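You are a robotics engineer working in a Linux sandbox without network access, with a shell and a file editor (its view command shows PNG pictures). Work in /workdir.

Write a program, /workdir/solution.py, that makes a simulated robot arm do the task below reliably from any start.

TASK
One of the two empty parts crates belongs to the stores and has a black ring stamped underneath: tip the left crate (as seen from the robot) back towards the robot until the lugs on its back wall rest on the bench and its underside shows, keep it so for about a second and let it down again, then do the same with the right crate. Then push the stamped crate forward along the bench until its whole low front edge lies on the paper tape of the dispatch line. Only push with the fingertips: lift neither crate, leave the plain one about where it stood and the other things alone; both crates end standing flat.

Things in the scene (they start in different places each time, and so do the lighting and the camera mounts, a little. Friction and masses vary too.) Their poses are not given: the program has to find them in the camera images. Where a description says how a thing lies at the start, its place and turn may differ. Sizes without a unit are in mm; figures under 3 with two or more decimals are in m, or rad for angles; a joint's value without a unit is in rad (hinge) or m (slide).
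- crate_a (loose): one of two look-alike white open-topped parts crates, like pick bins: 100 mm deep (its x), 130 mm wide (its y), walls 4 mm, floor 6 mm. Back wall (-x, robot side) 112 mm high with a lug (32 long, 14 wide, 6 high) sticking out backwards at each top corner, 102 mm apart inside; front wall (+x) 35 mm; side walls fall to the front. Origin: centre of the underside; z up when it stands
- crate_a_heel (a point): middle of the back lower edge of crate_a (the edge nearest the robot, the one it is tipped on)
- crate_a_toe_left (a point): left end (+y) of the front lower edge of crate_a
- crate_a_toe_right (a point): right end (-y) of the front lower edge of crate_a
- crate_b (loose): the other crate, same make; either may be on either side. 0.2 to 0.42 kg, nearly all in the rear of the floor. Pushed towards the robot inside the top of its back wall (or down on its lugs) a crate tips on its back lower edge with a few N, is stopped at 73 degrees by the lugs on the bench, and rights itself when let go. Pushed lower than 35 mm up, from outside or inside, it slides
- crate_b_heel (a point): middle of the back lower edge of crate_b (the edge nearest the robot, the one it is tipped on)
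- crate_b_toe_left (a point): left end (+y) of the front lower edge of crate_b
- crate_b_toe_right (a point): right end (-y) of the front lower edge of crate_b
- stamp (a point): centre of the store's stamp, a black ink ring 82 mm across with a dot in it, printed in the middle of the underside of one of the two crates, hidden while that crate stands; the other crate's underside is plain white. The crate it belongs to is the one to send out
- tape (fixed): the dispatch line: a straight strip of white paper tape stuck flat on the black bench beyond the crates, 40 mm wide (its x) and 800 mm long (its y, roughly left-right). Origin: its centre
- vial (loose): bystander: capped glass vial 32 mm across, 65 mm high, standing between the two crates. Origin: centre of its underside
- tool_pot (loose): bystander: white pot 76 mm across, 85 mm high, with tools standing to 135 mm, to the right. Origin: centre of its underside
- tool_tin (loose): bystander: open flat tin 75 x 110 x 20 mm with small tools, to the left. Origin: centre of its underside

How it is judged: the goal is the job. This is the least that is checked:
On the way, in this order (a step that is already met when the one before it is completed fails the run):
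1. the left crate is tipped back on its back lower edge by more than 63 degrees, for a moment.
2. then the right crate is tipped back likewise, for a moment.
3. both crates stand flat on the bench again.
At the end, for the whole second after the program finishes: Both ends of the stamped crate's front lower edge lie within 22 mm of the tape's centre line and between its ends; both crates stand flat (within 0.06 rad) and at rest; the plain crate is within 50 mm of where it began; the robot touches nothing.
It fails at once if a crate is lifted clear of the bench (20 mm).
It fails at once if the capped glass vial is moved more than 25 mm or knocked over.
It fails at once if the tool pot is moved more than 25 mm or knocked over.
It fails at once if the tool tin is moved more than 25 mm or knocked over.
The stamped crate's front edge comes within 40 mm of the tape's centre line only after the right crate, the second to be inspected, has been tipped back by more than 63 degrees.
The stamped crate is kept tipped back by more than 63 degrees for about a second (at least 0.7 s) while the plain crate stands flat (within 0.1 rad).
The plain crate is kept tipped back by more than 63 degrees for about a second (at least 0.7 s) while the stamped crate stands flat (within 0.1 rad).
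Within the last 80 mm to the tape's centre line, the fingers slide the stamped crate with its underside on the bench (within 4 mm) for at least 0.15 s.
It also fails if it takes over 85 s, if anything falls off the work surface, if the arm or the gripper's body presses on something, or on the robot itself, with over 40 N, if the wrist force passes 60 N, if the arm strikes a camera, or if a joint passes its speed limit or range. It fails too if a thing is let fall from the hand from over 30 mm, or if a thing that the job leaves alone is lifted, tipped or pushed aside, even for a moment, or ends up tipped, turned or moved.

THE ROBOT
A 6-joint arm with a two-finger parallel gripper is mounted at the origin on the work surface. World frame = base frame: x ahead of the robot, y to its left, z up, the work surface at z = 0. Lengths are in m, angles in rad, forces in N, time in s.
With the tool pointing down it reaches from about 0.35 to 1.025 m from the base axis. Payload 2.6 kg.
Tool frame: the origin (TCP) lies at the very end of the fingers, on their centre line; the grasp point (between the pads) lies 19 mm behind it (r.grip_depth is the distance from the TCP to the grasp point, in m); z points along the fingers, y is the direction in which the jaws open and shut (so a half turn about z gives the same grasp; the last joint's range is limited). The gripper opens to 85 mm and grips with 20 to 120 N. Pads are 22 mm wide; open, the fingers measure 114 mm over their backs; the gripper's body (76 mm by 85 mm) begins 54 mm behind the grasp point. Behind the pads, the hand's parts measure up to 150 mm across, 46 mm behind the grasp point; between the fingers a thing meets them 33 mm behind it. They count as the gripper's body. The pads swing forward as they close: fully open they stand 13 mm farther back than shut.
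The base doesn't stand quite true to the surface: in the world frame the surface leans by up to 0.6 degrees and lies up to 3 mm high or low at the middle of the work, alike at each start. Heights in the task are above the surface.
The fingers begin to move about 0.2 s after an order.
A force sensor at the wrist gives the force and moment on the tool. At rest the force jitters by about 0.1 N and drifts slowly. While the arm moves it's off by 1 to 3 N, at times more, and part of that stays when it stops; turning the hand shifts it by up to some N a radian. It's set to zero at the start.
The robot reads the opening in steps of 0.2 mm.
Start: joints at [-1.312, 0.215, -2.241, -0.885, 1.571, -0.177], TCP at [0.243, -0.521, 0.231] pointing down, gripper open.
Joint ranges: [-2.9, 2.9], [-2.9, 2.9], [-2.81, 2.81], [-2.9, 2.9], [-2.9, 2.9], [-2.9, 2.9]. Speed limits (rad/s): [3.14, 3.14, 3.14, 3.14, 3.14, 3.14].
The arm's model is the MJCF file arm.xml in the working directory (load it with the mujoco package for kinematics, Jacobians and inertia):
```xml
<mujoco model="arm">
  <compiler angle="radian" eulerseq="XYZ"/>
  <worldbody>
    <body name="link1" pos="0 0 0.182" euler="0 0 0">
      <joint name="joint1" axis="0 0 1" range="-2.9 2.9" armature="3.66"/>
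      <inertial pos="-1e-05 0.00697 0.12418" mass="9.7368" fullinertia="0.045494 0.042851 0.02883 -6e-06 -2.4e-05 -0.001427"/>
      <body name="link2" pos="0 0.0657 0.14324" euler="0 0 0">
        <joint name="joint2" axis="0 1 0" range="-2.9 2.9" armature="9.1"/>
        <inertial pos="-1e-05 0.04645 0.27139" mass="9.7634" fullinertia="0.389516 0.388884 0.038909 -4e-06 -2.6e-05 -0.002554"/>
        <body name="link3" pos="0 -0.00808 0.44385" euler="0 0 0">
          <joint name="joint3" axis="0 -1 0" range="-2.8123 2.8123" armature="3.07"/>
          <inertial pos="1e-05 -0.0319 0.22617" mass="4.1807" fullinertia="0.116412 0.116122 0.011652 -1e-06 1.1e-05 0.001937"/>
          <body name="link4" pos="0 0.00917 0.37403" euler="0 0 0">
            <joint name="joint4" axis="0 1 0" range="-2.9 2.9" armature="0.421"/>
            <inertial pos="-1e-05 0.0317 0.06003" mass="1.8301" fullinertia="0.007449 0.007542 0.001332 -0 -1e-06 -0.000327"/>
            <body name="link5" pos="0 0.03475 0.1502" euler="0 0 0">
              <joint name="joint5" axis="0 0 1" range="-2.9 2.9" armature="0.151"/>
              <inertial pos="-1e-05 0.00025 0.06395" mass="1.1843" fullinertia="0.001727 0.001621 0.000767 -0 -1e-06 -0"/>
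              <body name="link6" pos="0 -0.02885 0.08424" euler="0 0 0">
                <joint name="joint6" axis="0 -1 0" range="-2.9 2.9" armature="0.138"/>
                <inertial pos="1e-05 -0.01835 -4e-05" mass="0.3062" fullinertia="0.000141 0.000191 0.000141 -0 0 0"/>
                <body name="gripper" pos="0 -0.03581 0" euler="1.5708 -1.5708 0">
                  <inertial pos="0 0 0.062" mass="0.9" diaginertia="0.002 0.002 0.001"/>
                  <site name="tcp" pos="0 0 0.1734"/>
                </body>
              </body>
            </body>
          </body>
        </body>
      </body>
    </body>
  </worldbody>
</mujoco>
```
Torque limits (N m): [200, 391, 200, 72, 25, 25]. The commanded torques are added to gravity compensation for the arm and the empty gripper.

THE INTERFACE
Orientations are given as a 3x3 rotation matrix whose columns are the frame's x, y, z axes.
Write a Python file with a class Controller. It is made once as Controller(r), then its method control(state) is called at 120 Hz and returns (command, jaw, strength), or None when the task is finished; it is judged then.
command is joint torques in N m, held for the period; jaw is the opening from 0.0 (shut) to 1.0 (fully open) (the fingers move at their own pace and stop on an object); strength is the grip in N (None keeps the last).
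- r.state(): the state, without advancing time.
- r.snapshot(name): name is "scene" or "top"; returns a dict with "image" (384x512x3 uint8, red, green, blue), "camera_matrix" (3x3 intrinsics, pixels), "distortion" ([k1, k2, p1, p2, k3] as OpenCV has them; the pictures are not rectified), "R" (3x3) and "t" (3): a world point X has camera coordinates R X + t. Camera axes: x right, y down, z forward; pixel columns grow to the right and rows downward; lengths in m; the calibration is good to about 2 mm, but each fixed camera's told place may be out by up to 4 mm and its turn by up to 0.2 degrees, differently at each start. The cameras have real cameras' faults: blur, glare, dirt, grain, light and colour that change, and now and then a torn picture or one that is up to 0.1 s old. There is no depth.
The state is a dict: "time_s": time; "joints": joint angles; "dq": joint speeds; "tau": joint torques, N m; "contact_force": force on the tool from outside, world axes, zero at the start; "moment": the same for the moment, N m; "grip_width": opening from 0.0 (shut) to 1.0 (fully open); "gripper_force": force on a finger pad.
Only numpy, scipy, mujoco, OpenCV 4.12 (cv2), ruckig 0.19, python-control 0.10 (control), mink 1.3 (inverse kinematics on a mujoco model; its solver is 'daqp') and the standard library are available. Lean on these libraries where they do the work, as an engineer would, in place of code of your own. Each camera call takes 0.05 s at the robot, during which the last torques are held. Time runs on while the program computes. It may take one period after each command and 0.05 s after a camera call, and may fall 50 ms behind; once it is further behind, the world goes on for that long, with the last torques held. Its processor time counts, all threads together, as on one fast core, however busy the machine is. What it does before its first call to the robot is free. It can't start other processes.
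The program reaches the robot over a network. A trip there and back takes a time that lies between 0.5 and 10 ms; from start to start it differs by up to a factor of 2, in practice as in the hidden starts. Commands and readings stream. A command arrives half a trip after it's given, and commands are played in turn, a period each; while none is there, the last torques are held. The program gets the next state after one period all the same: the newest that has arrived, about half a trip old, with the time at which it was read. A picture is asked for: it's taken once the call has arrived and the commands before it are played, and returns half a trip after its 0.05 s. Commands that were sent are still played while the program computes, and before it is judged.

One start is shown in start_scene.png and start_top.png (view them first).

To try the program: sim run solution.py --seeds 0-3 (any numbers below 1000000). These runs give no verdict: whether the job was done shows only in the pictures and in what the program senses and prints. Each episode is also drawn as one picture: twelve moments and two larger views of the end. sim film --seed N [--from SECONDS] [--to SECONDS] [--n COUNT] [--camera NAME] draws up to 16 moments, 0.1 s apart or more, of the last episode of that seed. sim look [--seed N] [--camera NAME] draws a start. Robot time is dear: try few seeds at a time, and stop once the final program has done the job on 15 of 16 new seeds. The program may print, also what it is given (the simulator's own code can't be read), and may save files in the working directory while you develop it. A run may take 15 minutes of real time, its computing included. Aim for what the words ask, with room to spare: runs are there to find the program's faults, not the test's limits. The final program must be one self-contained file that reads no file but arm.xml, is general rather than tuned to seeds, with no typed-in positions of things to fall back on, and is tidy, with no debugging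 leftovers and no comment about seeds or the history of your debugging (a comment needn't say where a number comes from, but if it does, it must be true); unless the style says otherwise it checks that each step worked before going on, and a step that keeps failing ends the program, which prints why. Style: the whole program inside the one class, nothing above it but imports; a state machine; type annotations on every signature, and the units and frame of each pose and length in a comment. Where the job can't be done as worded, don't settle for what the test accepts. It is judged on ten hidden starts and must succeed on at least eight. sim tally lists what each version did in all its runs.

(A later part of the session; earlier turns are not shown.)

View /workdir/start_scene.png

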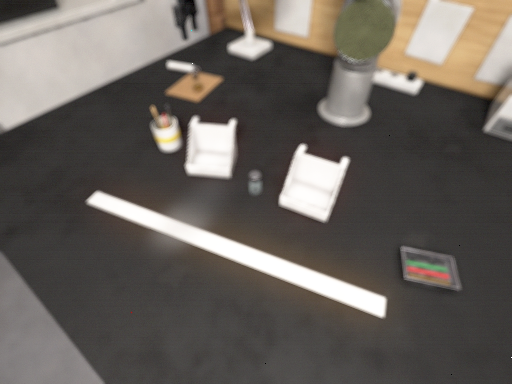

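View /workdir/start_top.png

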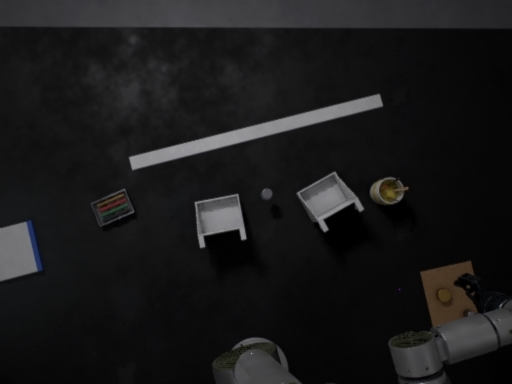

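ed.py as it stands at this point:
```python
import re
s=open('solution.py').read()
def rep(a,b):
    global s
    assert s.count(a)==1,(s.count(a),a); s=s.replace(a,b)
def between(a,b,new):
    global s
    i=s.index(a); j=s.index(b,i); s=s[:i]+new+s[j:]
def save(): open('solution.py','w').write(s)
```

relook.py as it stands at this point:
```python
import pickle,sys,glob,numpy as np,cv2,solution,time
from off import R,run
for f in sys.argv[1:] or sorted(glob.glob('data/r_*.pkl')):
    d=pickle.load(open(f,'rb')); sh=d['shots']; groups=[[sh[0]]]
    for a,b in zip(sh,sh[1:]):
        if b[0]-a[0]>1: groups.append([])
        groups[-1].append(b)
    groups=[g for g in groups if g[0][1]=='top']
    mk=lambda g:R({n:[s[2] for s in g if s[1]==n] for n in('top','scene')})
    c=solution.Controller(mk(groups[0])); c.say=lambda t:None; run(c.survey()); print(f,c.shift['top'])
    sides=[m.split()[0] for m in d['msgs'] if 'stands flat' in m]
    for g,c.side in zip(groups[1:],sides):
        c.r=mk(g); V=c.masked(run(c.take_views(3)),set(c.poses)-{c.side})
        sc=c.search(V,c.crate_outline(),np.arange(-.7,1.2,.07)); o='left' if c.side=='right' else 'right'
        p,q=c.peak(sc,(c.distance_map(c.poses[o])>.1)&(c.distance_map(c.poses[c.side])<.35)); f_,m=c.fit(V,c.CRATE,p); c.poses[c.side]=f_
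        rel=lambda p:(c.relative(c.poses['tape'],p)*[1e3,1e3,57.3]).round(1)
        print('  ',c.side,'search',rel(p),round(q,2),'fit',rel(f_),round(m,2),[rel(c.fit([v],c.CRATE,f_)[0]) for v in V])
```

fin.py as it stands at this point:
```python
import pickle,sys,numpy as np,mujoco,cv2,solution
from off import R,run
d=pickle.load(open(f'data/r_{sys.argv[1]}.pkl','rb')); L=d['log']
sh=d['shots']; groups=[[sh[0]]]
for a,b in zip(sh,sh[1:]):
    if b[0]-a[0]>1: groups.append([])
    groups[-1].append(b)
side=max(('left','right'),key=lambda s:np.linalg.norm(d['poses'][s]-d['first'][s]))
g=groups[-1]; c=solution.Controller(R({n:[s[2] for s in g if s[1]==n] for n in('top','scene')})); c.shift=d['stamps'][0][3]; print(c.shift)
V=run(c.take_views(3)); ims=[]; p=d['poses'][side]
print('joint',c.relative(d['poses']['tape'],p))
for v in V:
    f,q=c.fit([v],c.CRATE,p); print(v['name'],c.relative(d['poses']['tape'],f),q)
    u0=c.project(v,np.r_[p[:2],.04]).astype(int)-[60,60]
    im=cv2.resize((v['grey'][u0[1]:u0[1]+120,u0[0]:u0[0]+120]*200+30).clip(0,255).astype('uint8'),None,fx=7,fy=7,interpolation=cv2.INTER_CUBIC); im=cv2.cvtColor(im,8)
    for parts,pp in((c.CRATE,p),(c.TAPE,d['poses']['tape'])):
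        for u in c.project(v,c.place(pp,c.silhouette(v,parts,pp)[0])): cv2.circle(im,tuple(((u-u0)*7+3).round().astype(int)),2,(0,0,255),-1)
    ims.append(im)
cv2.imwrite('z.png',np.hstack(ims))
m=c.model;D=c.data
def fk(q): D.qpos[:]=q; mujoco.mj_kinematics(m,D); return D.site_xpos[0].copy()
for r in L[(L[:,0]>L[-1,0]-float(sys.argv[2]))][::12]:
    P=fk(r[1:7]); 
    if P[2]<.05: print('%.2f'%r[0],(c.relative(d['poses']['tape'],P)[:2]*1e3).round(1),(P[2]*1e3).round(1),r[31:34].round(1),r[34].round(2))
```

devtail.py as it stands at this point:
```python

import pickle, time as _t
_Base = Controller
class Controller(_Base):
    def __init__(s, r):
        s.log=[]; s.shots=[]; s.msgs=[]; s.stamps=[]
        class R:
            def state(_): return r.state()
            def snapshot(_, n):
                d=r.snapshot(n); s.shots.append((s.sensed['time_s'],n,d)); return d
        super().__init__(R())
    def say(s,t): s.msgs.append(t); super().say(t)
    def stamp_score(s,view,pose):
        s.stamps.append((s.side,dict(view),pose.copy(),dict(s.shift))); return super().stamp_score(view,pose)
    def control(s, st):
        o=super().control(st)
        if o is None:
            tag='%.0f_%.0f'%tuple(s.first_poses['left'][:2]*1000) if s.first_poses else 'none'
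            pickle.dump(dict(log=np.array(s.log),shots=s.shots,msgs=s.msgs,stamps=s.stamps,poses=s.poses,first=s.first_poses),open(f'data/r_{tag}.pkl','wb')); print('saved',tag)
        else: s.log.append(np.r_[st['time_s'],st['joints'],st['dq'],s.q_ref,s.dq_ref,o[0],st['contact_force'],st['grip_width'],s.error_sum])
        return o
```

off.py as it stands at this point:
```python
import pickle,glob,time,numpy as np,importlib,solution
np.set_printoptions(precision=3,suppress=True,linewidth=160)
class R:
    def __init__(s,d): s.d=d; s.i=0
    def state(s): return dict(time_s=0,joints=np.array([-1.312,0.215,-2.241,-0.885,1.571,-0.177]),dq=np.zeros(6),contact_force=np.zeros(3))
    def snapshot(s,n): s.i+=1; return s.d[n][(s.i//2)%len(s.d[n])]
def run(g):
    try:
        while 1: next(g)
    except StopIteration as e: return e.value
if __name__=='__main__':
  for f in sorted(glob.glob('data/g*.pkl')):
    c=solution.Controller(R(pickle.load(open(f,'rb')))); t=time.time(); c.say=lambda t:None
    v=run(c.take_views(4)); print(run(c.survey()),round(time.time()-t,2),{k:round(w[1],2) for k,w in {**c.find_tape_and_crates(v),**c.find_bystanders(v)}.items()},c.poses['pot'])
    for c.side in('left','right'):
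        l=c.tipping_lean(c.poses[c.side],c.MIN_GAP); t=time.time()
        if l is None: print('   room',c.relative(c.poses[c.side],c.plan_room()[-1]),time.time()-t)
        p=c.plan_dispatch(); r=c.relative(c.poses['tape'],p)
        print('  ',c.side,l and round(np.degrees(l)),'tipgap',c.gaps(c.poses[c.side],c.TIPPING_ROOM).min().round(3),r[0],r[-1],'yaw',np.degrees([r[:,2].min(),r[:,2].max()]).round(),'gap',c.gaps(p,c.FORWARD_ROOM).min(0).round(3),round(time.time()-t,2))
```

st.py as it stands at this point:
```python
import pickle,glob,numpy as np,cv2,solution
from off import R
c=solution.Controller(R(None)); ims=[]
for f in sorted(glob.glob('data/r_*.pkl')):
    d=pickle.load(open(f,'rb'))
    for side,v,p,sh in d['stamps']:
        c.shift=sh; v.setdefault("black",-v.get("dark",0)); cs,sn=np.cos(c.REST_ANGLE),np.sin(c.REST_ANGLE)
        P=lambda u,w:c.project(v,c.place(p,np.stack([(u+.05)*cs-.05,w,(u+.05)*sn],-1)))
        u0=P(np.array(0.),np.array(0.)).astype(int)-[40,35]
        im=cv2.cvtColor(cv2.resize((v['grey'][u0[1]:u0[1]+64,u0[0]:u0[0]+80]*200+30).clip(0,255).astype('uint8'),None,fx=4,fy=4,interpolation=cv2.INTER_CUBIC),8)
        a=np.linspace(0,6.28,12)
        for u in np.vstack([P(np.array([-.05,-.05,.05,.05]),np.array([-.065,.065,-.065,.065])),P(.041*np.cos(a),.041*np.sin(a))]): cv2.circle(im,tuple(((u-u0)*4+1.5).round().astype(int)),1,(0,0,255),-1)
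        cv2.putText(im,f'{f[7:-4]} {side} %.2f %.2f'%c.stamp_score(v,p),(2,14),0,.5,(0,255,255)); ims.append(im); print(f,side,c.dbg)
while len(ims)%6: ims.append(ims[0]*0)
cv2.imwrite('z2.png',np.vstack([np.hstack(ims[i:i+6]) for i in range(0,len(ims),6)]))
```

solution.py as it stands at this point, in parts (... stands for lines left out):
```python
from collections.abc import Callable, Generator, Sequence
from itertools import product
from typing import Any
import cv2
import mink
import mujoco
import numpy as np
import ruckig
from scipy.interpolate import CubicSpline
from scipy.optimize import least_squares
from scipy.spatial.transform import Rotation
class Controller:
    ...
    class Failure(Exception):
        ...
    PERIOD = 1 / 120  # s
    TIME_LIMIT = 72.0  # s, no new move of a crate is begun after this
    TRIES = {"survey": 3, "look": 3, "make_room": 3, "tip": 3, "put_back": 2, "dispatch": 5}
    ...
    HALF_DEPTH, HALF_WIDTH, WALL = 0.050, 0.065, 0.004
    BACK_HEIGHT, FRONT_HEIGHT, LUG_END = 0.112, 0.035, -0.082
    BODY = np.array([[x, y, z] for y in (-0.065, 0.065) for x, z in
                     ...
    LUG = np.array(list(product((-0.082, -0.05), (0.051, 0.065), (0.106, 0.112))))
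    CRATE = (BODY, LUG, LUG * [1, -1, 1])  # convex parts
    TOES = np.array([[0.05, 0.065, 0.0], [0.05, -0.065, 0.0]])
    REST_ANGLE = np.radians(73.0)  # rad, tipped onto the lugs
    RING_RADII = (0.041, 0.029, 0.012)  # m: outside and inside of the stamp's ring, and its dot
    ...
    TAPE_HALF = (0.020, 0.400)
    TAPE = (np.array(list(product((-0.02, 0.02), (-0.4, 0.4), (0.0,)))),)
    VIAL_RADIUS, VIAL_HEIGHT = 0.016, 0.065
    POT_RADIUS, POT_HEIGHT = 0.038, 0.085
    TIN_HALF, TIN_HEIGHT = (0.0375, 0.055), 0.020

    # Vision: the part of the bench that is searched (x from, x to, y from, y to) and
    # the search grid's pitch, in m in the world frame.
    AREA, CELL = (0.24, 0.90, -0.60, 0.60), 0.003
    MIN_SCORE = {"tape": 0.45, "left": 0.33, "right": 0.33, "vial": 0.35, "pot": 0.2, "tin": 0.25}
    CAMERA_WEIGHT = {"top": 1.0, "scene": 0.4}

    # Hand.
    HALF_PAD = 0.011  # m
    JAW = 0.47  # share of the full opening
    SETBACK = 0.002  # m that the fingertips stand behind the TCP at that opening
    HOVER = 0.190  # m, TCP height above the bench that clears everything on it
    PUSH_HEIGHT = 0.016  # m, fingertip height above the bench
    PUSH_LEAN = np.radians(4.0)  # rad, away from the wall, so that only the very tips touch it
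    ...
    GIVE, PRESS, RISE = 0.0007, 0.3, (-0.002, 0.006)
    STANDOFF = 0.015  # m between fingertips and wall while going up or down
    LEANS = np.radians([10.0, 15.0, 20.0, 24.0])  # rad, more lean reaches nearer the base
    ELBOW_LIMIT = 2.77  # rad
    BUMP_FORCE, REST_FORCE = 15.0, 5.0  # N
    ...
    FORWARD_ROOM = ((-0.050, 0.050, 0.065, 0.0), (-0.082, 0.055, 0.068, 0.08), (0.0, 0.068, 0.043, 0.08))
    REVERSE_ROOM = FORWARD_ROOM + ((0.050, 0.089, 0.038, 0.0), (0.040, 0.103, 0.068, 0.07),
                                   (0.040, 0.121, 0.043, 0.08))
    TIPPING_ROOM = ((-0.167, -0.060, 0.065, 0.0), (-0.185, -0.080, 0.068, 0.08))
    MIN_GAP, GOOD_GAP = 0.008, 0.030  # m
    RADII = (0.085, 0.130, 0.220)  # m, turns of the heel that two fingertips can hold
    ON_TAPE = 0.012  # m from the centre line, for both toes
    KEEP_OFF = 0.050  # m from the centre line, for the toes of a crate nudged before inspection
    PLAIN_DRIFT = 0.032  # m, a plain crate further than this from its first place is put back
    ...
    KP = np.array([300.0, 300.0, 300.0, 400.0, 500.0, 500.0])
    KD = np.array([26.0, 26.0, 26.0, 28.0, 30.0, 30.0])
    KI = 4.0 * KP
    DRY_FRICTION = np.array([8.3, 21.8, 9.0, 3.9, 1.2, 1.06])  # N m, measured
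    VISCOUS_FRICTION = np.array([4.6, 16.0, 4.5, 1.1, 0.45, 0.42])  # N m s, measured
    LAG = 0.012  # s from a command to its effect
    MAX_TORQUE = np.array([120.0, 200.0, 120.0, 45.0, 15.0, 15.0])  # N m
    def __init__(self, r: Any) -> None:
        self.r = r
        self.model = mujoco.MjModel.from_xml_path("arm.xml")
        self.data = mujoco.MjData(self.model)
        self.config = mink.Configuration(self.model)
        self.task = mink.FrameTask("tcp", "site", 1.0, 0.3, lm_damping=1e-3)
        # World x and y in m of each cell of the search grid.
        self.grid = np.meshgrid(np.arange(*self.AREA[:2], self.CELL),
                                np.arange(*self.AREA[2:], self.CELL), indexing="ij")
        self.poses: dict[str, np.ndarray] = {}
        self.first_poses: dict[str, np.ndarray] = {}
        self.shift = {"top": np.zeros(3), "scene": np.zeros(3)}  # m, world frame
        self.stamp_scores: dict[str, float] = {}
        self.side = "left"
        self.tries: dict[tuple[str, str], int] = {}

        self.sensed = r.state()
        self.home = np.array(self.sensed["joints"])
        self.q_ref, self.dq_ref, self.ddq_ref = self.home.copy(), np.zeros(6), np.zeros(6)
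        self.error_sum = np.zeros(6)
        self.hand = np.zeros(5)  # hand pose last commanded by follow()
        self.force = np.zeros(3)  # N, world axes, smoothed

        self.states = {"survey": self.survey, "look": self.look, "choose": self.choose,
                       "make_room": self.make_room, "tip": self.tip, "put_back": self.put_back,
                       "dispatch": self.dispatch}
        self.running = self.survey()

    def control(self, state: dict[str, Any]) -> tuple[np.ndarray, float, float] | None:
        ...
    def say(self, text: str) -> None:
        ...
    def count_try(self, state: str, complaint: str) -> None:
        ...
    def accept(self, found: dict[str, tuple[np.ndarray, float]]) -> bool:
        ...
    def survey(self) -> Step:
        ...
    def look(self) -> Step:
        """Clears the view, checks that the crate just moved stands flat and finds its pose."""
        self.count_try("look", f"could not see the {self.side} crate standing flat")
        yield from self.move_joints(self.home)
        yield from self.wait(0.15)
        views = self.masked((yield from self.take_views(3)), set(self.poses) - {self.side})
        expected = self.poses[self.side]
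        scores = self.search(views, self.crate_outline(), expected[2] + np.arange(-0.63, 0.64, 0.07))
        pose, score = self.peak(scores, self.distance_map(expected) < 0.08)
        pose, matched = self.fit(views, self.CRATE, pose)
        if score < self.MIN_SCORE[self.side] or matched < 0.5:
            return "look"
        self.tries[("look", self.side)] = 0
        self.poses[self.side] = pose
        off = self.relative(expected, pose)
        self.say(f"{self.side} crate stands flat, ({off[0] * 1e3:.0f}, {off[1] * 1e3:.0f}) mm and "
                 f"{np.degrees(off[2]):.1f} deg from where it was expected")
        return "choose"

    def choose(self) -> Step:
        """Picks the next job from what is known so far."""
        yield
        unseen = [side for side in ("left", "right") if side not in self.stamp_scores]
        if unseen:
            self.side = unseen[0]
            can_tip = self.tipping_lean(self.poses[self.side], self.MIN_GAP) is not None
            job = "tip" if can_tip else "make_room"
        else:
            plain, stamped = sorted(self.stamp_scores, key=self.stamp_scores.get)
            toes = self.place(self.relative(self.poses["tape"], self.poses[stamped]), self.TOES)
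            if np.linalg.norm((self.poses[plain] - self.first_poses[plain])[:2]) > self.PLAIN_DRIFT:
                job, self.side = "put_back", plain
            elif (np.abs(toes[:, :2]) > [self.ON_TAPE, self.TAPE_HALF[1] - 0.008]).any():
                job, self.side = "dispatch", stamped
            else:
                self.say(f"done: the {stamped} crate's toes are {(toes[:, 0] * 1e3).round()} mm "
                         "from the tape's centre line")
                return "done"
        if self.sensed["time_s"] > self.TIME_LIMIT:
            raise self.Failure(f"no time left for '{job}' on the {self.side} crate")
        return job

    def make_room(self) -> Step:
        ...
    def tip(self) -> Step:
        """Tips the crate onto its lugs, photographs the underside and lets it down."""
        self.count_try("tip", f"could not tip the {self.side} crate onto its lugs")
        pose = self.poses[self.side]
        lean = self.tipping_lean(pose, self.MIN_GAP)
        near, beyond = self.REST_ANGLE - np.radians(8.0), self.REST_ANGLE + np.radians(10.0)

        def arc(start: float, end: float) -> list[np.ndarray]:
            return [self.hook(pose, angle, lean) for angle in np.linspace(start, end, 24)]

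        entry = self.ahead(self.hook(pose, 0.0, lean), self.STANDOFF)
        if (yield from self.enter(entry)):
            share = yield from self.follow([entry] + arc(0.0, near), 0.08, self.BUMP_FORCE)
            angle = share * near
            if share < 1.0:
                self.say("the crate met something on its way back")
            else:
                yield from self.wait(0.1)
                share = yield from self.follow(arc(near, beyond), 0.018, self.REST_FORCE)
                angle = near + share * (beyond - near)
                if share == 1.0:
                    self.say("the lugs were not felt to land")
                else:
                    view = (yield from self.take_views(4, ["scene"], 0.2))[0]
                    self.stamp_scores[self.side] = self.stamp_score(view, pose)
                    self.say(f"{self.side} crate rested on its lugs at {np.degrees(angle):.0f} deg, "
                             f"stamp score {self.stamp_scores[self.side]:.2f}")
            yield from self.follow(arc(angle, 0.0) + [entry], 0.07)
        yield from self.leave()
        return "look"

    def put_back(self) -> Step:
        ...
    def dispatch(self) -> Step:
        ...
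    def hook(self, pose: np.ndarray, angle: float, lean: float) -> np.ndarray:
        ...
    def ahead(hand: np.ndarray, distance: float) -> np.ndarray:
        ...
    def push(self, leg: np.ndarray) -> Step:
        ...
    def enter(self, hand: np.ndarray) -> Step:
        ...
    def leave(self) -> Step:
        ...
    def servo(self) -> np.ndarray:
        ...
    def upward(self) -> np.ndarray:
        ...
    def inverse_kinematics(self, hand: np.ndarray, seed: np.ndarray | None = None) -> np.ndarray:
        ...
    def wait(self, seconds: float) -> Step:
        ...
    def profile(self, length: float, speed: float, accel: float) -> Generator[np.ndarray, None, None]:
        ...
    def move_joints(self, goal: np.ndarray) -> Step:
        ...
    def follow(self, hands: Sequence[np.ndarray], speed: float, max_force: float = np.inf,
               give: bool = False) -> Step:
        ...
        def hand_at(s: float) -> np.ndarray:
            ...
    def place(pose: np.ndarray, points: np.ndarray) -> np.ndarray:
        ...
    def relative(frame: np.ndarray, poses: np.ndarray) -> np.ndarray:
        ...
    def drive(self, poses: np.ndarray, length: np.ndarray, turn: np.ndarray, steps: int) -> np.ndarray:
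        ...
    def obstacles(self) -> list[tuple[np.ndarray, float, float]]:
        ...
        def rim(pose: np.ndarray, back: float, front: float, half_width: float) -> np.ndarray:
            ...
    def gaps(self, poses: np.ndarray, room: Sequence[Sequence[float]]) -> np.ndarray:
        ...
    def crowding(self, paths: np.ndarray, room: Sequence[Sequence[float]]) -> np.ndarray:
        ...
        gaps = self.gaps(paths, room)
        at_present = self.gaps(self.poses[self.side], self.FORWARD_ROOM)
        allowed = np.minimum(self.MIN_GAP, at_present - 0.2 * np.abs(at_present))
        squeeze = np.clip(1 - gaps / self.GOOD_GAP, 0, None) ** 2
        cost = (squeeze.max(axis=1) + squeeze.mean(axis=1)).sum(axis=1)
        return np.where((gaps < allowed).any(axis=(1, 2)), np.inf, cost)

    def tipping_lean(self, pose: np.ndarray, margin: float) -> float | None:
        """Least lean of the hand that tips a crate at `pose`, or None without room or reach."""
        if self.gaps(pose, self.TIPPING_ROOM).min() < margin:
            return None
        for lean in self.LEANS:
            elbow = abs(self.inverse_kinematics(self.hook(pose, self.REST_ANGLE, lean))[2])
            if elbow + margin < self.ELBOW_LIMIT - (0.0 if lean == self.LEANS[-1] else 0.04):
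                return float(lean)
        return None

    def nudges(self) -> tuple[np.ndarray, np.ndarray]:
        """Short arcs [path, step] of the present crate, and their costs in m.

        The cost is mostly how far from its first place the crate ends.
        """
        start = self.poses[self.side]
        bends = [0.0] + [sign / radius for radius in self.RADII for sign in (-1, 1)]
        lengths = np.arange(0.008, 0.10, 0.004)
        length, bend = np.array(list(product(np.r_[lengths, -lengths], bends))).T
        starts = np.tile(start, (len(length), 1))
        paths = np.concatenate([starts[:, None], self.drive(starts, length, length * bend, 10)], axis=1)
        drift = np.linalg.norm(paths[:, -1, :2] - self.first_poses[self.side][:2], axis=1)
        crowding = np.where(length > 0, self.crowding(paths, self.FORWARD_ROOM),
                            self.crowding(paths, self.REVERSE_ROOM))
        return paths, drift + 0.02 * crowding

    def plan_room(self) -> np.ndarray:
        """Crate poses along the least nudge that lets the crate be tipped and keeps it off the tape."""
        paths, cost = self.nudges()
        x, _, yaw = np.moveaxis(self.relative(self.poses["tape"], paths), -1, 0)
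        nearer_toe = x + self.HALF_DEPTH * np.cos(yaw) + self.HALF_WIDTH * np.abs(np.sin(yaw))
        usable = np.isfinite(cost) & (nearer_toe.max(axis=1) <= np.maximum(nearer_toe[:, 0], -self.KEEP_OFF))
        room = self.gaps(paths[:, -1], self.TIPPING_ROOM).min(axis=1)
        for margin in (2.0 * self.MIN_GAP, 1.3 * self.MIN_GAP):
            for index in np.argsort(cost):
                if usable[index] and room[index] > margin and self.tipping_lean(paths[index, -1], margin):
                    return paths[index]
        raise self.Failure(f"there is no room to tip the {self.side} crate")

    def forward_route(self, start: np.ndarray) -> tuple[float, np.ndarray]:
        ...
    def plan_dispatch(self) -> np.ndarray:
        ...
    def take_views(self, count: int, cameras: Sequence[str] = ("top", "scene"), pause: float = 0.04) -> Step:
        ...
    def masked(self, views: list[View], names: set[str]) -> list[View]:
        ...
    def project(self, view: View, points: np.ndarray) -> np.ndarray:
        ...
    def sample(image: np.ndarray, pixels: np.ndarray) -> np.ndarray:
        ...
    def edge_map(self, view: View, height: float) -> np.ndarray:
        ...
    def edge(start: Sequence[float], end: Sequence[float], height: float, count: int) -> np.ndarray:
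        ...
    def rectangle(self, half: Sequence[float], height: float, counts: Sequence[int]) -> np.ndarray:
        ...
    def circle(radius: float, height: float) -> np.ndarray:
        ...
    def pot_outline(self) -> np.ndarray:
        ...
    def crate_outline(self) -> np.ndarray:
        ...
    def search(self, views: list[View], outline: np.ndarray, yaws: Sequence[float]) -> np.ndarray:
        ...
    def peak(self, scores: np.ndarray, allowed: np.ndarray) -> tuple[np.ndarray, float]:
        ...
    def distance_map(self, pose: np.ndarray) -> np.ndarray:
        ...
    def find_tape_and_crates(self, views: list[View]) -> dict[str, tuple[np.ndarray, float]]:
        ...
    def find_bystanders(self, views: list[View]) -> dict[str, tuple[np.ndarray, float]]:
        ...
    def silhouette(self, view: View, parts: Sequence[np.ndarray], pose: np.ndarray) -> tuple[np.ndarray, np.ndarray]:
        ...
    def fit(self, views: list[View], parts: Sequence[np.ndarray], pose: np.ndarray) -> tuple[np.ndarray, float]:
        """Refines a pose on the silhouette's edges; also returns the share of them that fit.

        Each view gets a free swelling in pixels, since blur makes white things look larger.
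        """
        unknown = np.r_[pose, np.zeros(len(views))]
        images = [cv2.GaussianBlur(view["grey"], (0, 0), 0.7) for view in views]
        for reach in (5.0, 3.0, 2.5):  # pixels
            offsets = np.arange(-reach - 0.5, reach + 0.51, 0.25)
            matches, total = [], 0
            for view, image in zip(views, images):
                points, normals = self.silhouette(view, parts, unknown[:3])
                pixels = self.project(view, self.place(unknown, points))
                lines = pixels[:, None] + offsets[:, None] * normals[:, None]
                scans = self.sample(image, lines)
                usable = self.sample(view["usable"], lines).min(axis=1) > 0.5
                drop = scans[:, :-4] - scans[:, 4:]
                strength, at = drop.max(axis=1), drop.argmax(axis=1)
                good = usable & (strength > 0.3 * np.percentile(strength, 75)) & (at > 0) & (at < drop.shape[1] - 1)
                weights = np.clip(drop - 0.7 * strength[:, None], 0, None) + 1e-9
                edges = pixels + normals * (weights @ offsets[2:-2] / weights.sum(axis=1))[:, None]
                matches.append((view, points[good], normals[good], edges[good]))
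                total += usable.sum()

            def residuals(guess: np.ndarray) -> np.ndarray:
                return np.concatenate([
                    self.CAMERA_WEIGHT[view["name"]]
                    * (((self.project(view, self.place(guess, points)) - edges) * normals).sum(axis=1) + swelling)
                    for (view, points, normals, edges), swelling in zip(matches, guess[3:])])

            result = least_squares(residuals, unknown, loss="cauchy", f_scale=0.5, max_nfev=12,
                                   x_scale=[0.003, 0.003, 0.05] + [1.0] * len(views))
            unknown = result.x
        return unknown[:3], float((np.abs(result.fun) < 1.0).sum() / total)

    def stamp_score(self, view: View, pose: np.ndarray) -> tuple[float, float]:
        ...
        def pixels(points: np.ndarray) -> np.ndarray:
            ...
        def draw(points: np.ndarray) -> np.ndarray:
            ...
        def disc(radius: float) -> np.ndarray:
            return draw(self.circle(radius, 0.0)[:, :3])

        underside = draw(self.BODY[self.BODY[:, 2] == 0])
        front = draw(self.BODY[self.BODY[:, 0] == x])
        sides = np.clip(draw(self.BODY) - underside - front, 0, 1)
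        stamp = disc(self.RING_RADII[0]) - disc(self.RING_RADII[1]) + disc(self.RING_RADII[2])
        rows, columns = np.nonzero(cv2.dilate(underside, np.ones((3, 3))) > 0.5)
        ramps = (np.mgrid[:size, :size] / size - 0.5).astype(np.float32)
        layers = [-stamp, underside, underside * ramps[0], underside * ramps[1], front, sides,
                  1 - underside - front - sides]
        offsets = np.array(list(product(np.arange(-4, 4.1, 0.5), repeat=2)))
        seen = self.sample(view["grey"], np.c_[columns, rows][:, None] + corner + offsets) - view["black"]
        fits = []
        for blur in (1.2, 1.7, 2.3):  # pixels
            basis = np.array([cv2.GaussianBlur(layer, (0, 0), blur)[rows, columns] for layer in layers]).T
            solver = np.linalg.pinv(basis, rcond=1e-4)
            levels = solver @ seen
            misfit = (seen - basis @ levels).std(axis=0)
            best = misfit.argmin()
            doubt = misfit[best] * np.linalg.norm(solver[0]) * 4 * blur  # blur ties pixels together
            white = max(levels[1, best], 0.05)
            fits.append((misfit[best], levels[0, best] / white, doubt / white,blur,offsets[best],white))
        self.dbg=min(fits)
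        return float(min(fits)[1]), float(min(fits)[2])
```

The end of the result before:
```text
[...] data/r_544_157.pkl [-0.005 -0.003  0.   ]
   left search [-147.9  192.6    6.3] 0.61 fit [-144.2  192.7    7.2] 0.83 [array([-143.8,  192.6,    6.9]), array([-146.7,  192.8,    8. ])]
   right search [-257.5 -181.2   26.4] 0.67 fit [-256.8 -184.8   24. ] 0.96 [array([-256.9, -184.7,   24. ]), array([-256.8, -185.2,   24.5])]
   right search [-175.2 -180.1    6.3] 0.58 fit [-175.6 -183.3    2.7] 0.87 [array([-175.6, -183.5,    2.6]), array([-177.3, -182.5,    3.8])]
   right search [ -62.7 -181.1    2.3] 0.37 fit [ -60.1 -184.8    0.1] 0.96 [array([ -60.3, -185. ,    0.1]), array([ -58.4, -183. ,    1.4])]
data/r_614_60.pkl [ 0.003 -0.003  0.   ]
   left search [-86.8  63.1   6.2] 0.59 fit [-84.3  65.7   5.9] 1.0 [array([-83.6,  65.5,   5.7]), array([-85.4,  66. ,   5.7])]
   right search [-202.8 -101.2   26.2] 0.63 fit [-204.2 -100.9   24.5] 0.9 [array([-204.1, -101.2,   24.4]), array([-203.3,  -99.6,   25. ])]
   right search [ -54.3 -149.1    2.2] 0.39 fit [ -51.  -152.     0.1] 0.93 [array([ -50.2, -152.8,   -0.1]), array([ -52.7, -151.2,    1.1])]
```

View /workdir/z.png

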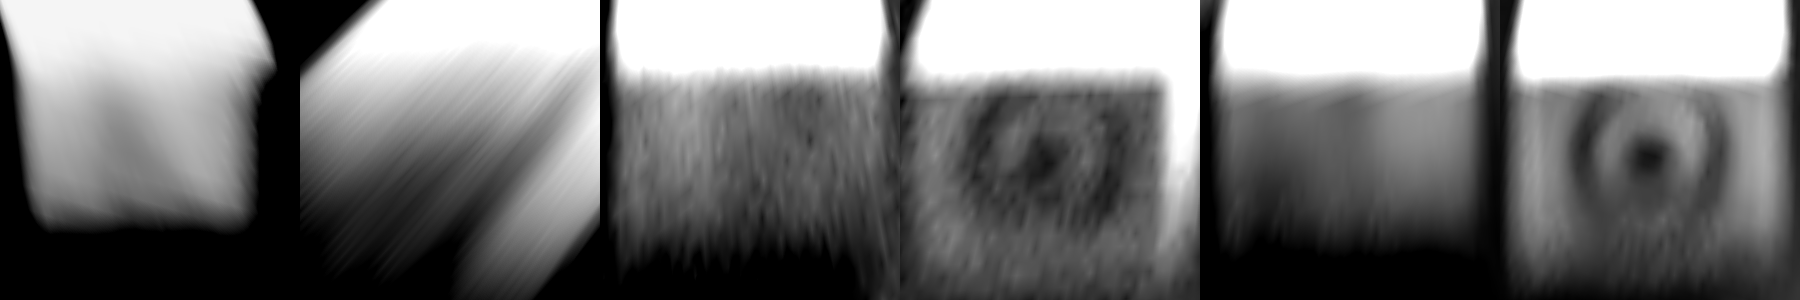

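```bash
cd /workdir; sed -i "s/^V=run(c.take_views(3)); ims=\[\]; p=d\['poses'\]\[side\]/c.poses=d['poses']; V=c.masked(run(c.take_views(3)),set(c.poses)-{side}); ims=[]; p=c.fit(V,c.CRATE,c.peak(c.search(V,c.crate_outline(),np.arange(-.5,1,.07)),c.distance_map(c.poses[side])<.08)[0])[0]/" fin.py; python fin.py 542_274 0
```

View /workdir/z.png

```text
{'top': array([0.   , 0.002, 0.   ]), 'scene': array([-0.   , -0.002, -0.   ])}
joint [-0.05  -0.23   0.006]
top [-0.04  -0.229  0.001] 0.7096774193548387
scene [-0.051 -0.229  0.024] 1.0
```

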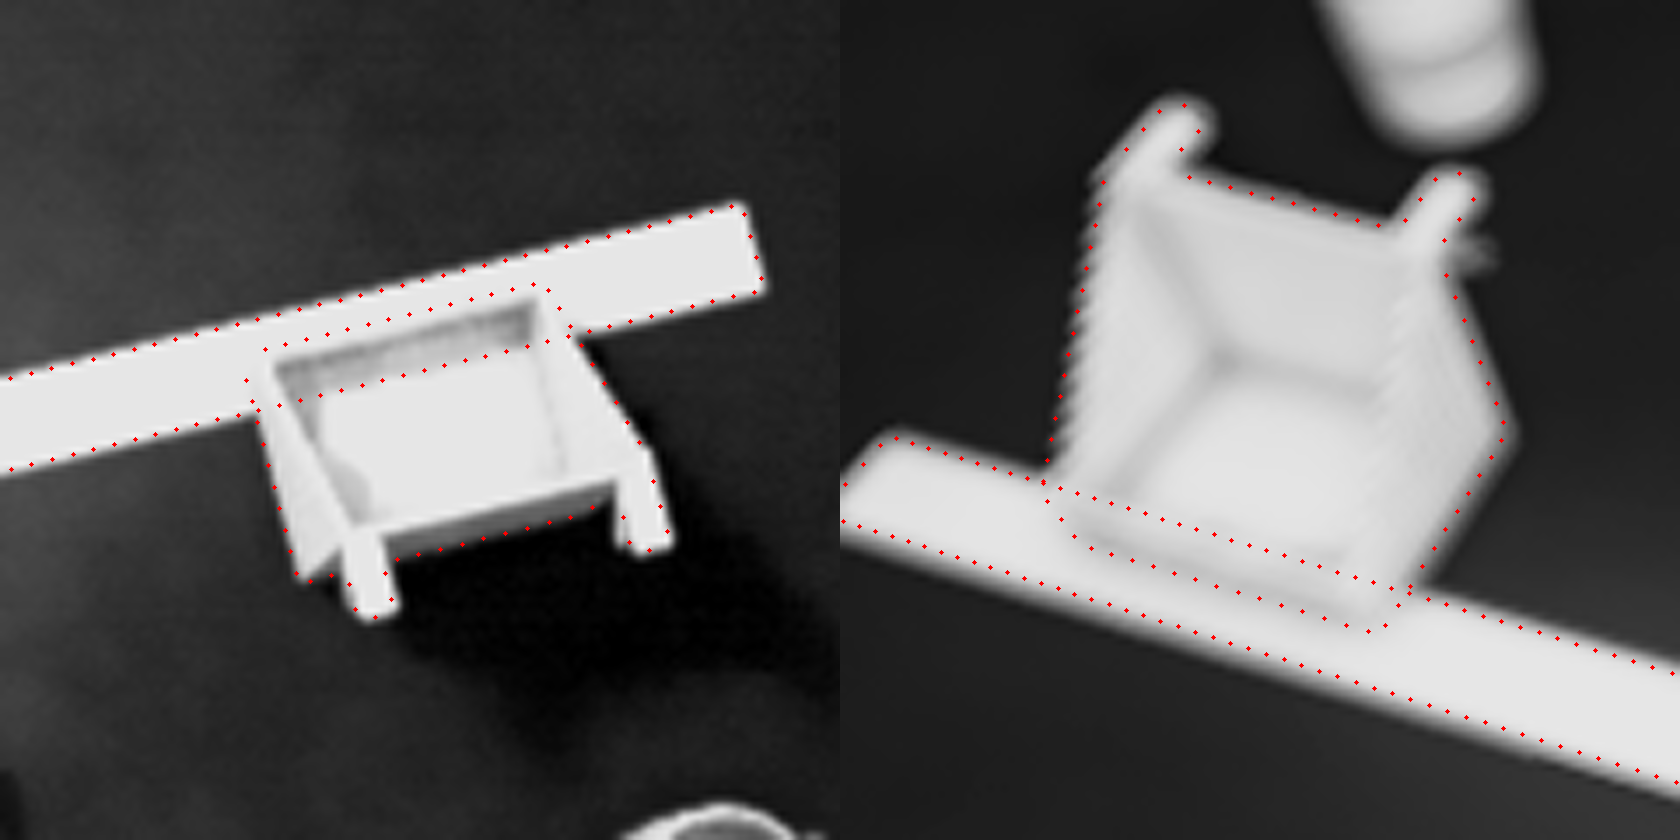

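```bash
cd /workdir; cat > e4.py <<'E'
from ed import *
rep('''                scans = self.sample(image, lines)
''','''                scans = self.sample(image, lines)
                # Squashing the highlights lets a wall in shade outweigh the lit rim above it.
                scans = np.tanh((scans - scans.min(axis=1, keepdims=True)) / 0.35)
''')
rep('(5.0, 3.0, 2.5)','(4.5, 3.5, 3.0)')
rep('self.distance_map(expected) < 0.08','self.distance_map(expected) < 0.13')
rep('''                    self.stamp_scores[self.side] = self.stamp_score(view, pose)
                    self.say(f"{self.side} crate rested on its lugs at {np.degrees(angle):.0f} deg, "
                             f"stamp score {self.stamp_scores[self.side]:.2f}")
''','''                    ink, doubt = self.ring_darkness(view, pose)
                    self.evidence[self.side] = self.INK * (ink - self.INK / 2) / max(doubt, 0.05) ** 2
                    self.say(f"{self.side} crate rested on its lugs at {np.degrees(angle):.0f} deg, "
                             f"ring darkness {ink:.2f} +- {doubt:.2f}")
''')
rep('def stamp_score','def ring_darkness')
rep('self.stamp_scores: dict[str, float] = {}','self.evidence: dict[str, float] = {}  # log odds that an inspected crate is the stamped one')
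import ed
ed.s=ed.s.replace('stamp_scores','evidence')
rep('''        unseen = [side''','''        if len(self.evidence) == 2 and abs(self.evidence["left"] - self.evidence["right"]) < self.MIN_ODDS:
            self.say("the pictures do not tell the crates apart; looking again")
            del self.evidence[min(self.evidence, key=lambda side: self.tries[("tip", side)])]
        unseen = [side''')
rep('f"could not tip the {self.side} crate onto its lugs"','f"could not tip and read the {self.side} crate"')
rep('''    CAMERA_WEIGHT''','''    INK = 0.45  # darkness of the ring, as the scene camera shows it
    MIN_ODDS = 1.5  # log odds needed to name the stamped crate
    CAMERA_WEIGHT''')
rep(''',blur,offsets[best],white))
        self.dbg=min(fits)
        return float(min(fits)[1]), float(min(fits)[2])''','''))
        _, darkness, doubt = min(fits)
        return float(darkness), float(doubt)''')
between('    def tipping_lean','    def nudges','''    def tipping_lean(self, pose: np.ndarray, spare: float = 0.0) -> float | None:
        """Least lean of the hand that tips a crate at `pose`, or None without room or reach.

        `spare` is extra room and reach to ask for, in m.
        """
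        if self.gaps(pose, self.TIPPING_ROOM).min() < self.MIN_GAP + spare:
            return None
        for lean in self.LEANS:
            elbow = abs(self.inverse_kinematics(self.ahead(self.hook(pose, self.REST_ANGLE, lean), -spare))[2])
            if elbow < self.ELBOW_LIMIT - (0.0 if lean == self.LEANS[-1] else 0.03):
                return float(lean)
        return None

''')
rep('self.tipping_lean(self.poses[self.side], self.MIN_GAP)','self.tipping_lean(self.poses[self.side])')
rep('self.tipping_lean(pose, self.MIN_GAP)','self.tipping_lean(pose)')
between('        room = self.gaps(paths[:, -1]','        raise self.Failure(f"there is no room','''        order = [index for index in np.argsort(cost) if usable[index]]
        for spare, index in product((0.007, 0.003), order):
            if self.tipping_lean(paths[index, -1], spare) is not None:
                return paths[index]
''')
save()
E
python e4.py; sed -i 's/stamp_score/ring_darkness/g' devtail.py st.py; sed -i 's/; print(f,side,c.dbg)//' st.py; sed -i 's/,c.MIN_GAP)/)/' off.py; python relook.py
cat > cons.py <<'E'
import pickle,glob,numpy as np,solution
from off import R,run
for f in sorted(glob.glob('data/g*.pkl')):
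    c=solution.Controller(R(pickle.load(open(f,'rb')))); c.say=lambda t:None; run(c.survey()); V0=run(c.take_views(4)); o=[]
    for n in('left','right'):
        V=c.masked(V0,set(c.poses)-{n}); fs=[c.fit([v],c.CRATE,c.poses[n]) for v in V]
        o+=[((a-c.poses[n])*[1e3,1e3,57.3]).round(1) for a,_ in fs]+[round(c.fit(V,c.CRATE,c.poses[n])[1],2)]
    print((c.shift['top'][:2]*1e3).round(1),*o)
E
python cons.py
cat > mc.py <<'E'
import numpy as np,solution,collections,sys,time
from off import R
np.set_printoptions(precision=3,suppress=True,linewidth=200)
c=solution.Controller(R(None)); rng=np.random.default_rng(0); U=rng.uniform; C=collections.Counter(); n=0; tmax=0
def reach(leg):
    way=np.sign(c.relative(leg[0],leg[1])[0]); x=.035-.015 if way>0 else .061
    return max(abs(c.inverse_kinematics(np.r_[c.place(p,np.array([x,0,.014])),p[2],-way*c.PUSH_LEAN])[2]) for p in leg[[0,-1]])<2.795
while n<400:
    P=dict(tape=[U(.695,.735),U(-.02,.03),U(.16,.32)],left=[U(.39,.62),U(.06,.31),U(.27,.82)],right=[U(.40,.6),U(-.25,-.05),U(.22,.9)],vial=[U(.49,.69),U(-.05,.02),0],pot=[U(.47,.61),U(-.42,-.34),0],tin=[U(.46,.62),U(.34,.45),U(-.4,.4)])
    P={k:np.array(v,float) for k,v in P.items()}; c.poses=dict(P); c.first_poses=dict(P); ok=True
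    for c.side in('left','right'): ok&=(c.gaps(P[c.side],c.FORWARD_ROOM)>[.025,.003,.025,.015]).all()
    if not ok: continue
    n+=1
    for st in('left','right'):
        c.poses=dict(P); steps=[]; t=time.time()
        if c.relative(P['tape'],P[st])[0]>-.08: continue
        try:
            for c.side in('left','right'):
                if c.tipping_lean(c.poses[c.side]) is None:
                    steps.append('pot/gap' if c.gaps(c.poses[c.side],c.TIPPING_ROOM).min()<c.MIN_GAP else 'reach'); leg=c.plan_room(); c.poses[c.side]=leg[-1]
                    if not reach(leg): raise c.Failure('push reach')
            c.side='left' if st=='right' else 'right'
            for i in range(3):
                if np.linalg.norm((c.poses[c.side]-P[c.side])[:2])<=c.PLAIN_DRIFT: break
                if i==2: raise c.Failure('putback')
                p,k=c.nudges(); c.poses[c.side]=p[k.argmin(),-1]; steps.append('put')
            c.side=st
            for i in range(3):
                leg=c.plan_dispatch(); c.poses[st]=leg[-1]
                if not reach(leg): raise c.Failure('push reach')
                if c.relative(leg[0],leg[1])[0]>0: break
                steps.append('rev')
            C[' '.join(steps)]+=1
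        except c.Failure as e:
            C['FAIL '+' '.join(steps)+str(e)]+=1; print(st,steps,e,{k:v for k,v in P.items()})
        tmax=max(tmax,time.time()-t)
for k,v in C.most_common(): print(v,k)
print(tmax)
E
python mc.py | tail -70
```

```text
data/r_542_274.pkl [0.    0.002 0.   ]
   left search [-76.4 312.8  21.4] 0.53 fit [-80.1 314.4  22.4] 0.95 [array([-78.2, 315.3,  22.7]), array([-81.5, 313.6,  22.7])]
   right search [-127.9 -213.4  -18.7] 0.5 fit [-131.3 -216.3  -22.8] 0.99 [array([-131.2, -216.7,  -22.8]), array([-130.8, -213.5,  -22.2])]
   right search [-127.9 -213.4  -18.7] 0.51 fit [-131.8 -216.   -22.5] 0.99 [array([-131.8, -216.4,  -22.7]), array([-131.1, -213.3,  -21.6])]
   right search [ -51.4 -205.6    1.3] 0.45 fit [ -49.6 -209.3    0.2] 0.96 [array([ -48.6, -210. ,   -0.3]), array([ -50.7, -208.2,    0.9])]
   right search [ -65.3 -211.2    5.3] 0.5 fit [ -64.6 -214.6    4. ] 0.96 [array([ -63.7, -215.2,    3.7]), array([ -65.8, -213.6,    4.7])]
   right search [ -50.8 -215.1    1.3] 0.45 fit [ -49.6 -218.1    0.5] 0.97 [array([ -48.9, -218.8,    0.1]), array([ -50.5, -217. ,    0.8])]
   right search [ -64.7 -220.7    5.3] 0.48 fit [ -64.8 -223.6    4.1] 0.94 [array([ -63.8, -224.1,    3.7]), array([ -66. , -222.5,    5. ])]
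   right search [ -50.9 -227.4    1.3] 0.45 fit [ -49.7 -229.8    0.3] 0.96 [array([ -48.9, -230.4,   -0.1]), array([ -50.7, -228.7,    1. ])]
data/r_544_157.pkl [-0.005 -0.003  0.   ]
   left search [-148.5  191.9    6.4] 0.61 fit [-146.3  191.9    7.5] 0.9 [array([-145.8,  191.6,    7.3]), array([-148.4,  192.1,    8. ])]
   right search [-258.  -182.    26.4] 0.67 fit [-256.9 -185.5   24. ] 0.95 [array([-256.9, -185.5,   24. ]), array([-256.8, -185.7,   24.4])]
   right search [-175.6 -180.8    6.4] 0.59 fit [-176.  -184.2    2.8] 0.96 [array([-175.8, -184.4,    2.6]), array([-177.3, -183.2,    3.7])]
   right search [ -63.2 -181.7    2.3] 0.37 fit [ -59.7 -185.2    0.4] 0.97 [array([ -59.8, -185.6,    0.4]), array([ -58.2, -182.9,    1.4])]
data/r_614_60.pkl [ 0.002 -0.003  0.   ]
   left search [-86.6  63.3   6.2] 0.58 fit [-83.6  65.6   5.8] 1.0 [array([-83.3,  65.4,   5.6]), array([-83.9,  65.8,   5.8])]
   right search [-202.5 -101.1   26.3] 0.63 fit [-204.  -101.2   24.3] 0.99 [array([-204. , -101.2,   24.4]), array([-204.3, -101.5,   23.7])]
   right search [ -54.  -148.9    2.2] 0.39 fit [ -50.6 -151.8    0.5] 0.91 [array([ -49.3, -153.1,   -0.6]), array([ -52.3, -150.9,    1.8])]
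[-4.6 -2.5] [ 0.5 -0.1 -0.2] [-2.9 -0.6  0.4] 0.93 [ 0.  -0.  -0.1] [-0.2 -0.3  0.5] 0.94
[ 2.3 -3. ] [ 0.3 -0.1 -0.2] [-0.7  0.1  0.1] 1.0 [-0.   0.1  0.1] [-0.  -0.3 -0.8] 0.99
[-2.2  0.7] [1.1 0.8 0.2] [-1.6 -0.8  0.3] 1.0 [ 0.1 -0.5 -0.1] [2.6 5.4 0.8] 0.92
[0.5 2. ] [1.4 1.4 0.2] [-1.2 -1.2  0.2] 0.95 [ 0.1 -0.4 -0.1] [0.2 1.8 0.9] 0.97
[ 0.8 -1.2] [ 0.5 -0.1 -0.1] [-3.6 -0.2  0. ] 0.97 [-0.   0.1  0. ] [-0.2 -0.6  0.1] 0.98
[-0.3 -0.1] [ 0.2 -0.1 -0.2] [-0.8 -0.1  0.5] 0.99 [-0.2  0.3  0.1] [-0.2 -1.   1.4] 0.94
[1.7 1. ] [ 0.4 -0.1  0.1] [-2.2 -0.1  0.1] 0.99 [-0.1  0.2  0. ] [ 0.  -0.7  0.1] 1.0
[0.1 0.9] [ 0.5 -0.2  0.1] [-1.8 -0.3 -0.3] 0.99 [ 0.  -0.  -0.1] [-0.   0.   0.2] 0.96
[-4.5  0. ] [ 0.1  0.4 -0.2] [-1.2 -0.7  0.7] 0.98 [ 0. -0. -0.] [0.  0.1 0.4] 1.0
[1.3 0.5] [0.1 0.4 0.1] [-0.6 -0.5  0. ] 0.99 [ 0.1 -0.1 -0.1] [0.  0.8 1. ] 0.96
[-0.3  1.1] [ 0.1 -0.  -0. ] [-0.2  0.   0. ] 1.0 [ 0. -0.  0.] [-0.1 -0.1  0.3] 0.95
[ 1.2 -0.9] [-0.3  1.3  0.6] [-1.8 -1.  -0.1] 0.97 [ 0.1 -0.1 -0.3] [ 0.  -0.1  1.4] 0.99
right [] there is no free way to the tape {'tape': array([0.711, 0.023, 0.23 ]), 'left': array([0.593, 0.204, 0.504]), 'right': array([ 0.45 , -0.085,  0.658]), 'vial': array([ 0.532, -0.041,  0.   ]), 'pot': array([ 0.488, -0.347,  0.   ]), 'tin': array([0.525, 0.43 , 0.316])}
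right ['pot/gap', 'put'] there is no free way to the tape {'tape': array([0.725, 0.007, 0.291]), 'left': array([0.52 , 0.091, 0.623]), 'right': array([ 0.435, -0.085,  0.683]), 'vial': array([ 0.678, -0.006,  0.   ]), 'pot': array([ 0.502, -0.375,  0.   ]), 'tin': array([ 0.583,  0.418, -0.126])}
left ['pot/gap'] there is no room to tip the left crate {'tape': array([0.707, 0.026, 0.19 ]), 'left': array([0.596, 0.098, 0.433]), 'right': array([ 0.597, -0.241,  0.79 ]), 'vial': array([ 0.523, -0.014,  0.   ]), 'pot': array([ 0.604, -0.41 ,  0.   ]), 'tin': array([0.52 , 0.396, 0.122])}
right ['pot/gap'] there is no room to tip the left crate {'tape': array([0.707, 0.026, 0.19 ]), 'left': array([0.596, 0.098, 0.433]), 'right': array([ 0.597, -0.241,  0.79 ]), 'vial': array([ 0.523, -0.014,  0.   ]), 'pot': array([ 0.604, -0.41 ,  0.   ]), 'tin': array([0.52 , 0.396, 0.122])}
right [] there is no free way to the tape {'tape': array([ 0.726, -0.013,  0.174]), 'left': array([0.445, 0.097, 0.404]), 'right': array([ 0.585, -0.069,  0.64 ]), 'vial': array([ 0.671, -0.03 ,  0.   ]), 'pot': array([ 0.483, -0.391,  0.   ]), 'tin': array([0.601, 0.343, 0.3  ])}
left [] there is no free way to the tape {'tape': array([ 0.713, -0.005,  0.219]), 'left': array([0.493, 0.307, 0.314]), 'right': array([ 0.482, -0.067,  0.613]), 'vial': array([0.562, 0.003, 0.   ]), 'pot': array([ 0.607, -0.36 ,  0.   ]), 'tin': array([ 0.606,  0.402, -0.159])}
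right [] there is no free way to the tape {'tape': array([0.728, 0.022, 0.227]), 'left': array([0.44 , 0.103, 0.739]), 'right': array([ 0.467, -0.089,  0.634]), 'vial': array([ 0.533, -0.021,  0.   ]), 'pot': array([ 0.583, -0.35 ,  0.   ]), 'tin': array([ 0.516,  0.426, -0.354])}
right [] there is no free way to the tape {'tape': array([0.713, 0.011, 0.298]), 'left': array([0.553, 0.253, 0.431]), 'right': array([ 0.489, -0.065,  0.485]), 'vial': array([ 0.584, -0.041,  0.   ]), 'pot': array([ 0.564, -0.402,  0.   ]), 'tin': array([ 0.486,  0.436, -0.258])}
left ['pot/gap'] there is no room to tip the left crate {'tape': array([0.707, 0.01 , 0.259]), 'left': array([0.588, 0.09 , 0.493]), 'right': array([ 0.445, -0.179,  0.399]), 'vial': array([ 0.514, -0.029,  0.   ]), 'pot': array([ 0.609, -0.365,  0.   ]), 'tin': array([0.554, 0.428, 0.115])}
right ['pot/gap'] there is no room to tip the left crate {'tape': array([0.707, 0.01 , 0.259]), 'left': array([0.588, 0.09 , 0.493]), 'right': array([ 0.445, -0.179,  0.399]), 'vial': array([ 0.514, -0.029,  0.   ]), 'pot': array([ 0.609, -0.365,  0.   ]), 'tin': array([0.554, 0.428, 0.115])}
right ['pot/gap'] there is no room to tip the left crate {'tape': array([0.705, 0.023, 0.217]), 'left': array([0.614, 0.093, 0.741]), 'right': array([ 0.51 , -0.143,  0.583]), 'vial': array([0.526, 0.004, 0.   ]), 'pot': array([ 0.527, -0.37 ,  0.   ]), 'tin': array([0.563, 0.435, 0.341])}
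right [] there is no free way to the tape {'tape': array([ 0.703, -0.006,  0.183]), 'left': array([0.527, 0.17 , 0.565]), 'right': array([ 0.515, -0.077,  0.456]), 'vial': array([ 0.602, -0.029,  0.   ]), 'pot': array([ 0.511, -0.388,  0.   ]), 'tin': array([ 0.516,  0.416, -0.061])}
left ['rev'] push reach {'tape': array([0.698, 0.01 , 0.236]), 'left': array([0.402, 0.236, 0.548]), 'right': array([ 0.525, -0.223,  0.351]), 'vial': array([0.633, 0.015, 0.   ]), 'pot': array([ 0.52 , -0.341,  0.   ]), 'tin': array([0.495, 0.361, 0.183])}
left ['pot/gap'] there is no room to tip the left crate {'tape': array([ 0.719, -0.018,  0.241]), 'left': array([0.583, 0.067, 0.729]), 'right': array([ 0.592, -0.231,  0.269]), 'vial': array([ 0.496, -0.009,  0.   ]), 'pot': array([ 0.527, -0.366,  0.   ]), 'tin': array([ 0.489,  0.417, -0.061])}
right ['pot/gap'] there is no room to tip the left crate {'tape': array([ 0.719, -0.018,  0.241]), 'left': array([0.583, 0.067, 0.729]), 'right': array([ 0.592, -0.231,  0.269]), 'vial': array([ 0.496, -0.009,  0.   ]), 'pot': array([ 0.527, -0.366,  0.   ]), 'tin': array([ 0.489,  0.417, -0.061])}
right ['reach', 'rev'] push reach {'tape': array([0.726, 0.02 , 0.185]), 'left': array([0.466, 0.245, 0.602]), 'right': array([ 0.405, -0.056,  0.9  ]), 'vial': array([ 0.515, -0.018,  0.   ]), 'pot': array([ 0.489, -0.387,  0.   ]), 'tin': array([0.575, 0.358, 0.34 ])}
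left ['pot/gap'] there is no room to tip the left crate {'tape': array([0.711, 0.027, 0.319]), 'left': array([0.595, 0.08 , 0.312]), 'right': array([ 0.568, -0.091,  0.259]), 'vial': array([0.504, 0.007, 0.   ]), 'pot': array([ 0.514, -0.391,  0.   ]), 'tin': array([0.523, 0.342, 0.037])}
right ['pot/gap'] there is no room to tip the left crate {'tape': array([0.711, 0.027, 0.319]), 'left': array([0.595, 0.08 , 0.312]), 'right': array([ 0.568, -0.091,  0.259]), 'vial': array([0.504, 0.007, 0.   ]), 'pot': array([ 0.514, -0.391,  0.   ]), 'tin': array([0.523, 0.342, 0.037])}
right [] there is no free way to the tape {'tape': array([ 0.73 , -0.014,  0.244]), 'left': array([0.451, 0.214, 0.692]), 'right': array([ 0.499, -0.103,  0.808]), 'vial': array([ 0.544, -0.019,  0.   ]), 'pot': array([ 0.551, -0.396,  0.   ]), 'tin': array([0.553, 0.413, 0.361])}
right ['reach'] push reach {'tape': array([ 0.703, -0.015,  0.315]), 'left': array([0.567, 0.236, 0.583]), 'right': array([ 0.42 , -0.073,  0.253]), 'vial': array([ 0.523, -0.012,  0.   ]), 'pot': array([ 0.544, -0.341,  0.   ]), 'tin': array([ 0.519,  0.425, -0.35 ])}
left [] push reach {'tape': array([0.721, 0.011, 0.238]), 'left': array([0.404, 0.24 , 0.359]), 'right': array([ 0.497, -0.151,  0.408]), 'vial': array([0.506, 0.017, 0.   ]), 'pot': array([ 0.564, -0.359,  0.   ]), 'tin': array([0.504, 0.36 , 0.107])}
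left [] there is no free way to the tape {'tape': array([0.721, 0.016, 0.273]), 'left': array([0.454, 0.297, 0.539]), 'right': array([ 0.542, -0.11 ,  0.833]), 'vial': array([ 0.615, -0.002,  0.   ]), 'pot': array([ 0.496, -0.385,  0.   ]), 'tin': array([ 0.575,  0.371, -0.215])}
left ['pot/gap'] there is no room to tip the left crate {'tape': array([0.723, 0.016, 0.315]), 'left': array([0.607, 0.065, 0.705]), 'right': array([ 0.582, -0.237,  0.883]), 'vial': array([ 0.538, -0.027,  0.   ]), 'pot': array([ 0.475, -0.346,  0.   ]), 'tin': array([0.466, 0.376, 0.168])}
right ['pot/gap'] there is no room to tip the left crate {'tape': array([0.723, 0.016, 0.315]), 'left': array([0.607, 0.065, 0.705]), 'right': array([ 0.582, -0.237,  0.883]), 'vial': array([ 0.538, -0.027,  0.   ]), 'pot': array([ 0.475, -0.346,  0.   ]), 'tin': array([0.466, 0.376, 0.168])}
left ['pot/gap'] there is no room to tip the left crate {'tape': array([0.722, 0.004, 0.21 ]), 'left': array([0.571, 0.089, 0.431]), 'right': array([ 0.531, -0.183,  0.337]), 'vial': array([0.497, 0.02 , 0.   ]), 'pot': array([ 0.566, -0.418,  0.   ]), 'tin': array([0.464, 0.345, 0.258])}
right ['pot/gap'] there is no room to tip the left crate {'tape': array([0.722, 0.004, 0.21 ]), 'left': array([0.571, 0.089, 0.431]), 'right': array([ 0.531, -0.183,  0.337]), 'vial': array([0.497, 0.02 , 0.   ]), 'pot': array([ 0.566, -0.418,  0.   ]), 'tin': array([0.464, 0.345, 0.258])}
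right [] there is no free way to the tape {'tape': array([0.713, 0.   , 0.298]), 'left': array([0.453, 0.117, 0.465]), 'right': array([ 0.564, -0.128,  0.616]), 'vial': array([ 0.629, -0.045,  0.   ]), 'pot': array([ 0.547, -0.405,  0.   ]), 'tin': array([0.535, 0.349, 0.078])}
right [] there is no free way to the tape {'tape': array([0.714, 0.009, 0.215]), 'left': array([0.464, 0.141, 0.65 ]), 'right': array([ 0.491, -0.136,  0.888]), 'vial': array([ 0.536, -0.045,  0.   ]), 'pot': array([ 0.503, -0.364,  0.   ]), 'tin': array([ 0.581,  0.361, -0.093])}
right ['pot/gap'] there is no room to tip the left crate {'tape': array([0.712, 0.001, 0.273]), 'left': array([0.614, 0.114, 0.532]), 'right': array([ 0.497, -0.214,  0.571]), 'vial': array([ 0.535, -0.009,  0.   ]), 'pot': array([ 0.513, -0.395,  0.   ]), 'tin': array([0.537, 0.444, 0.307])}
528 
67 reach
54 pot/gap
28 rev
14 pot/gap put
14 FAIL pot/gapthere is no room to tip the left crate
12 reach put
10 FAIL there is no free way to the tape
5 reach pot/gap put
4 reach rev
2 pot/gap put rev
2 reach reach
2 reach reach put
1 pot/gap rev
1 FAIL pot/gap putthere is no free way to the tape
1 FAIL revpush reach
1 reach pot/gap
1 FAIL reach revpush reach
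1 FAIL reachpush reach
1 FAIL push reach
1 pot/gap reach put
1 pot/gap reach
2.0491526126861572
```

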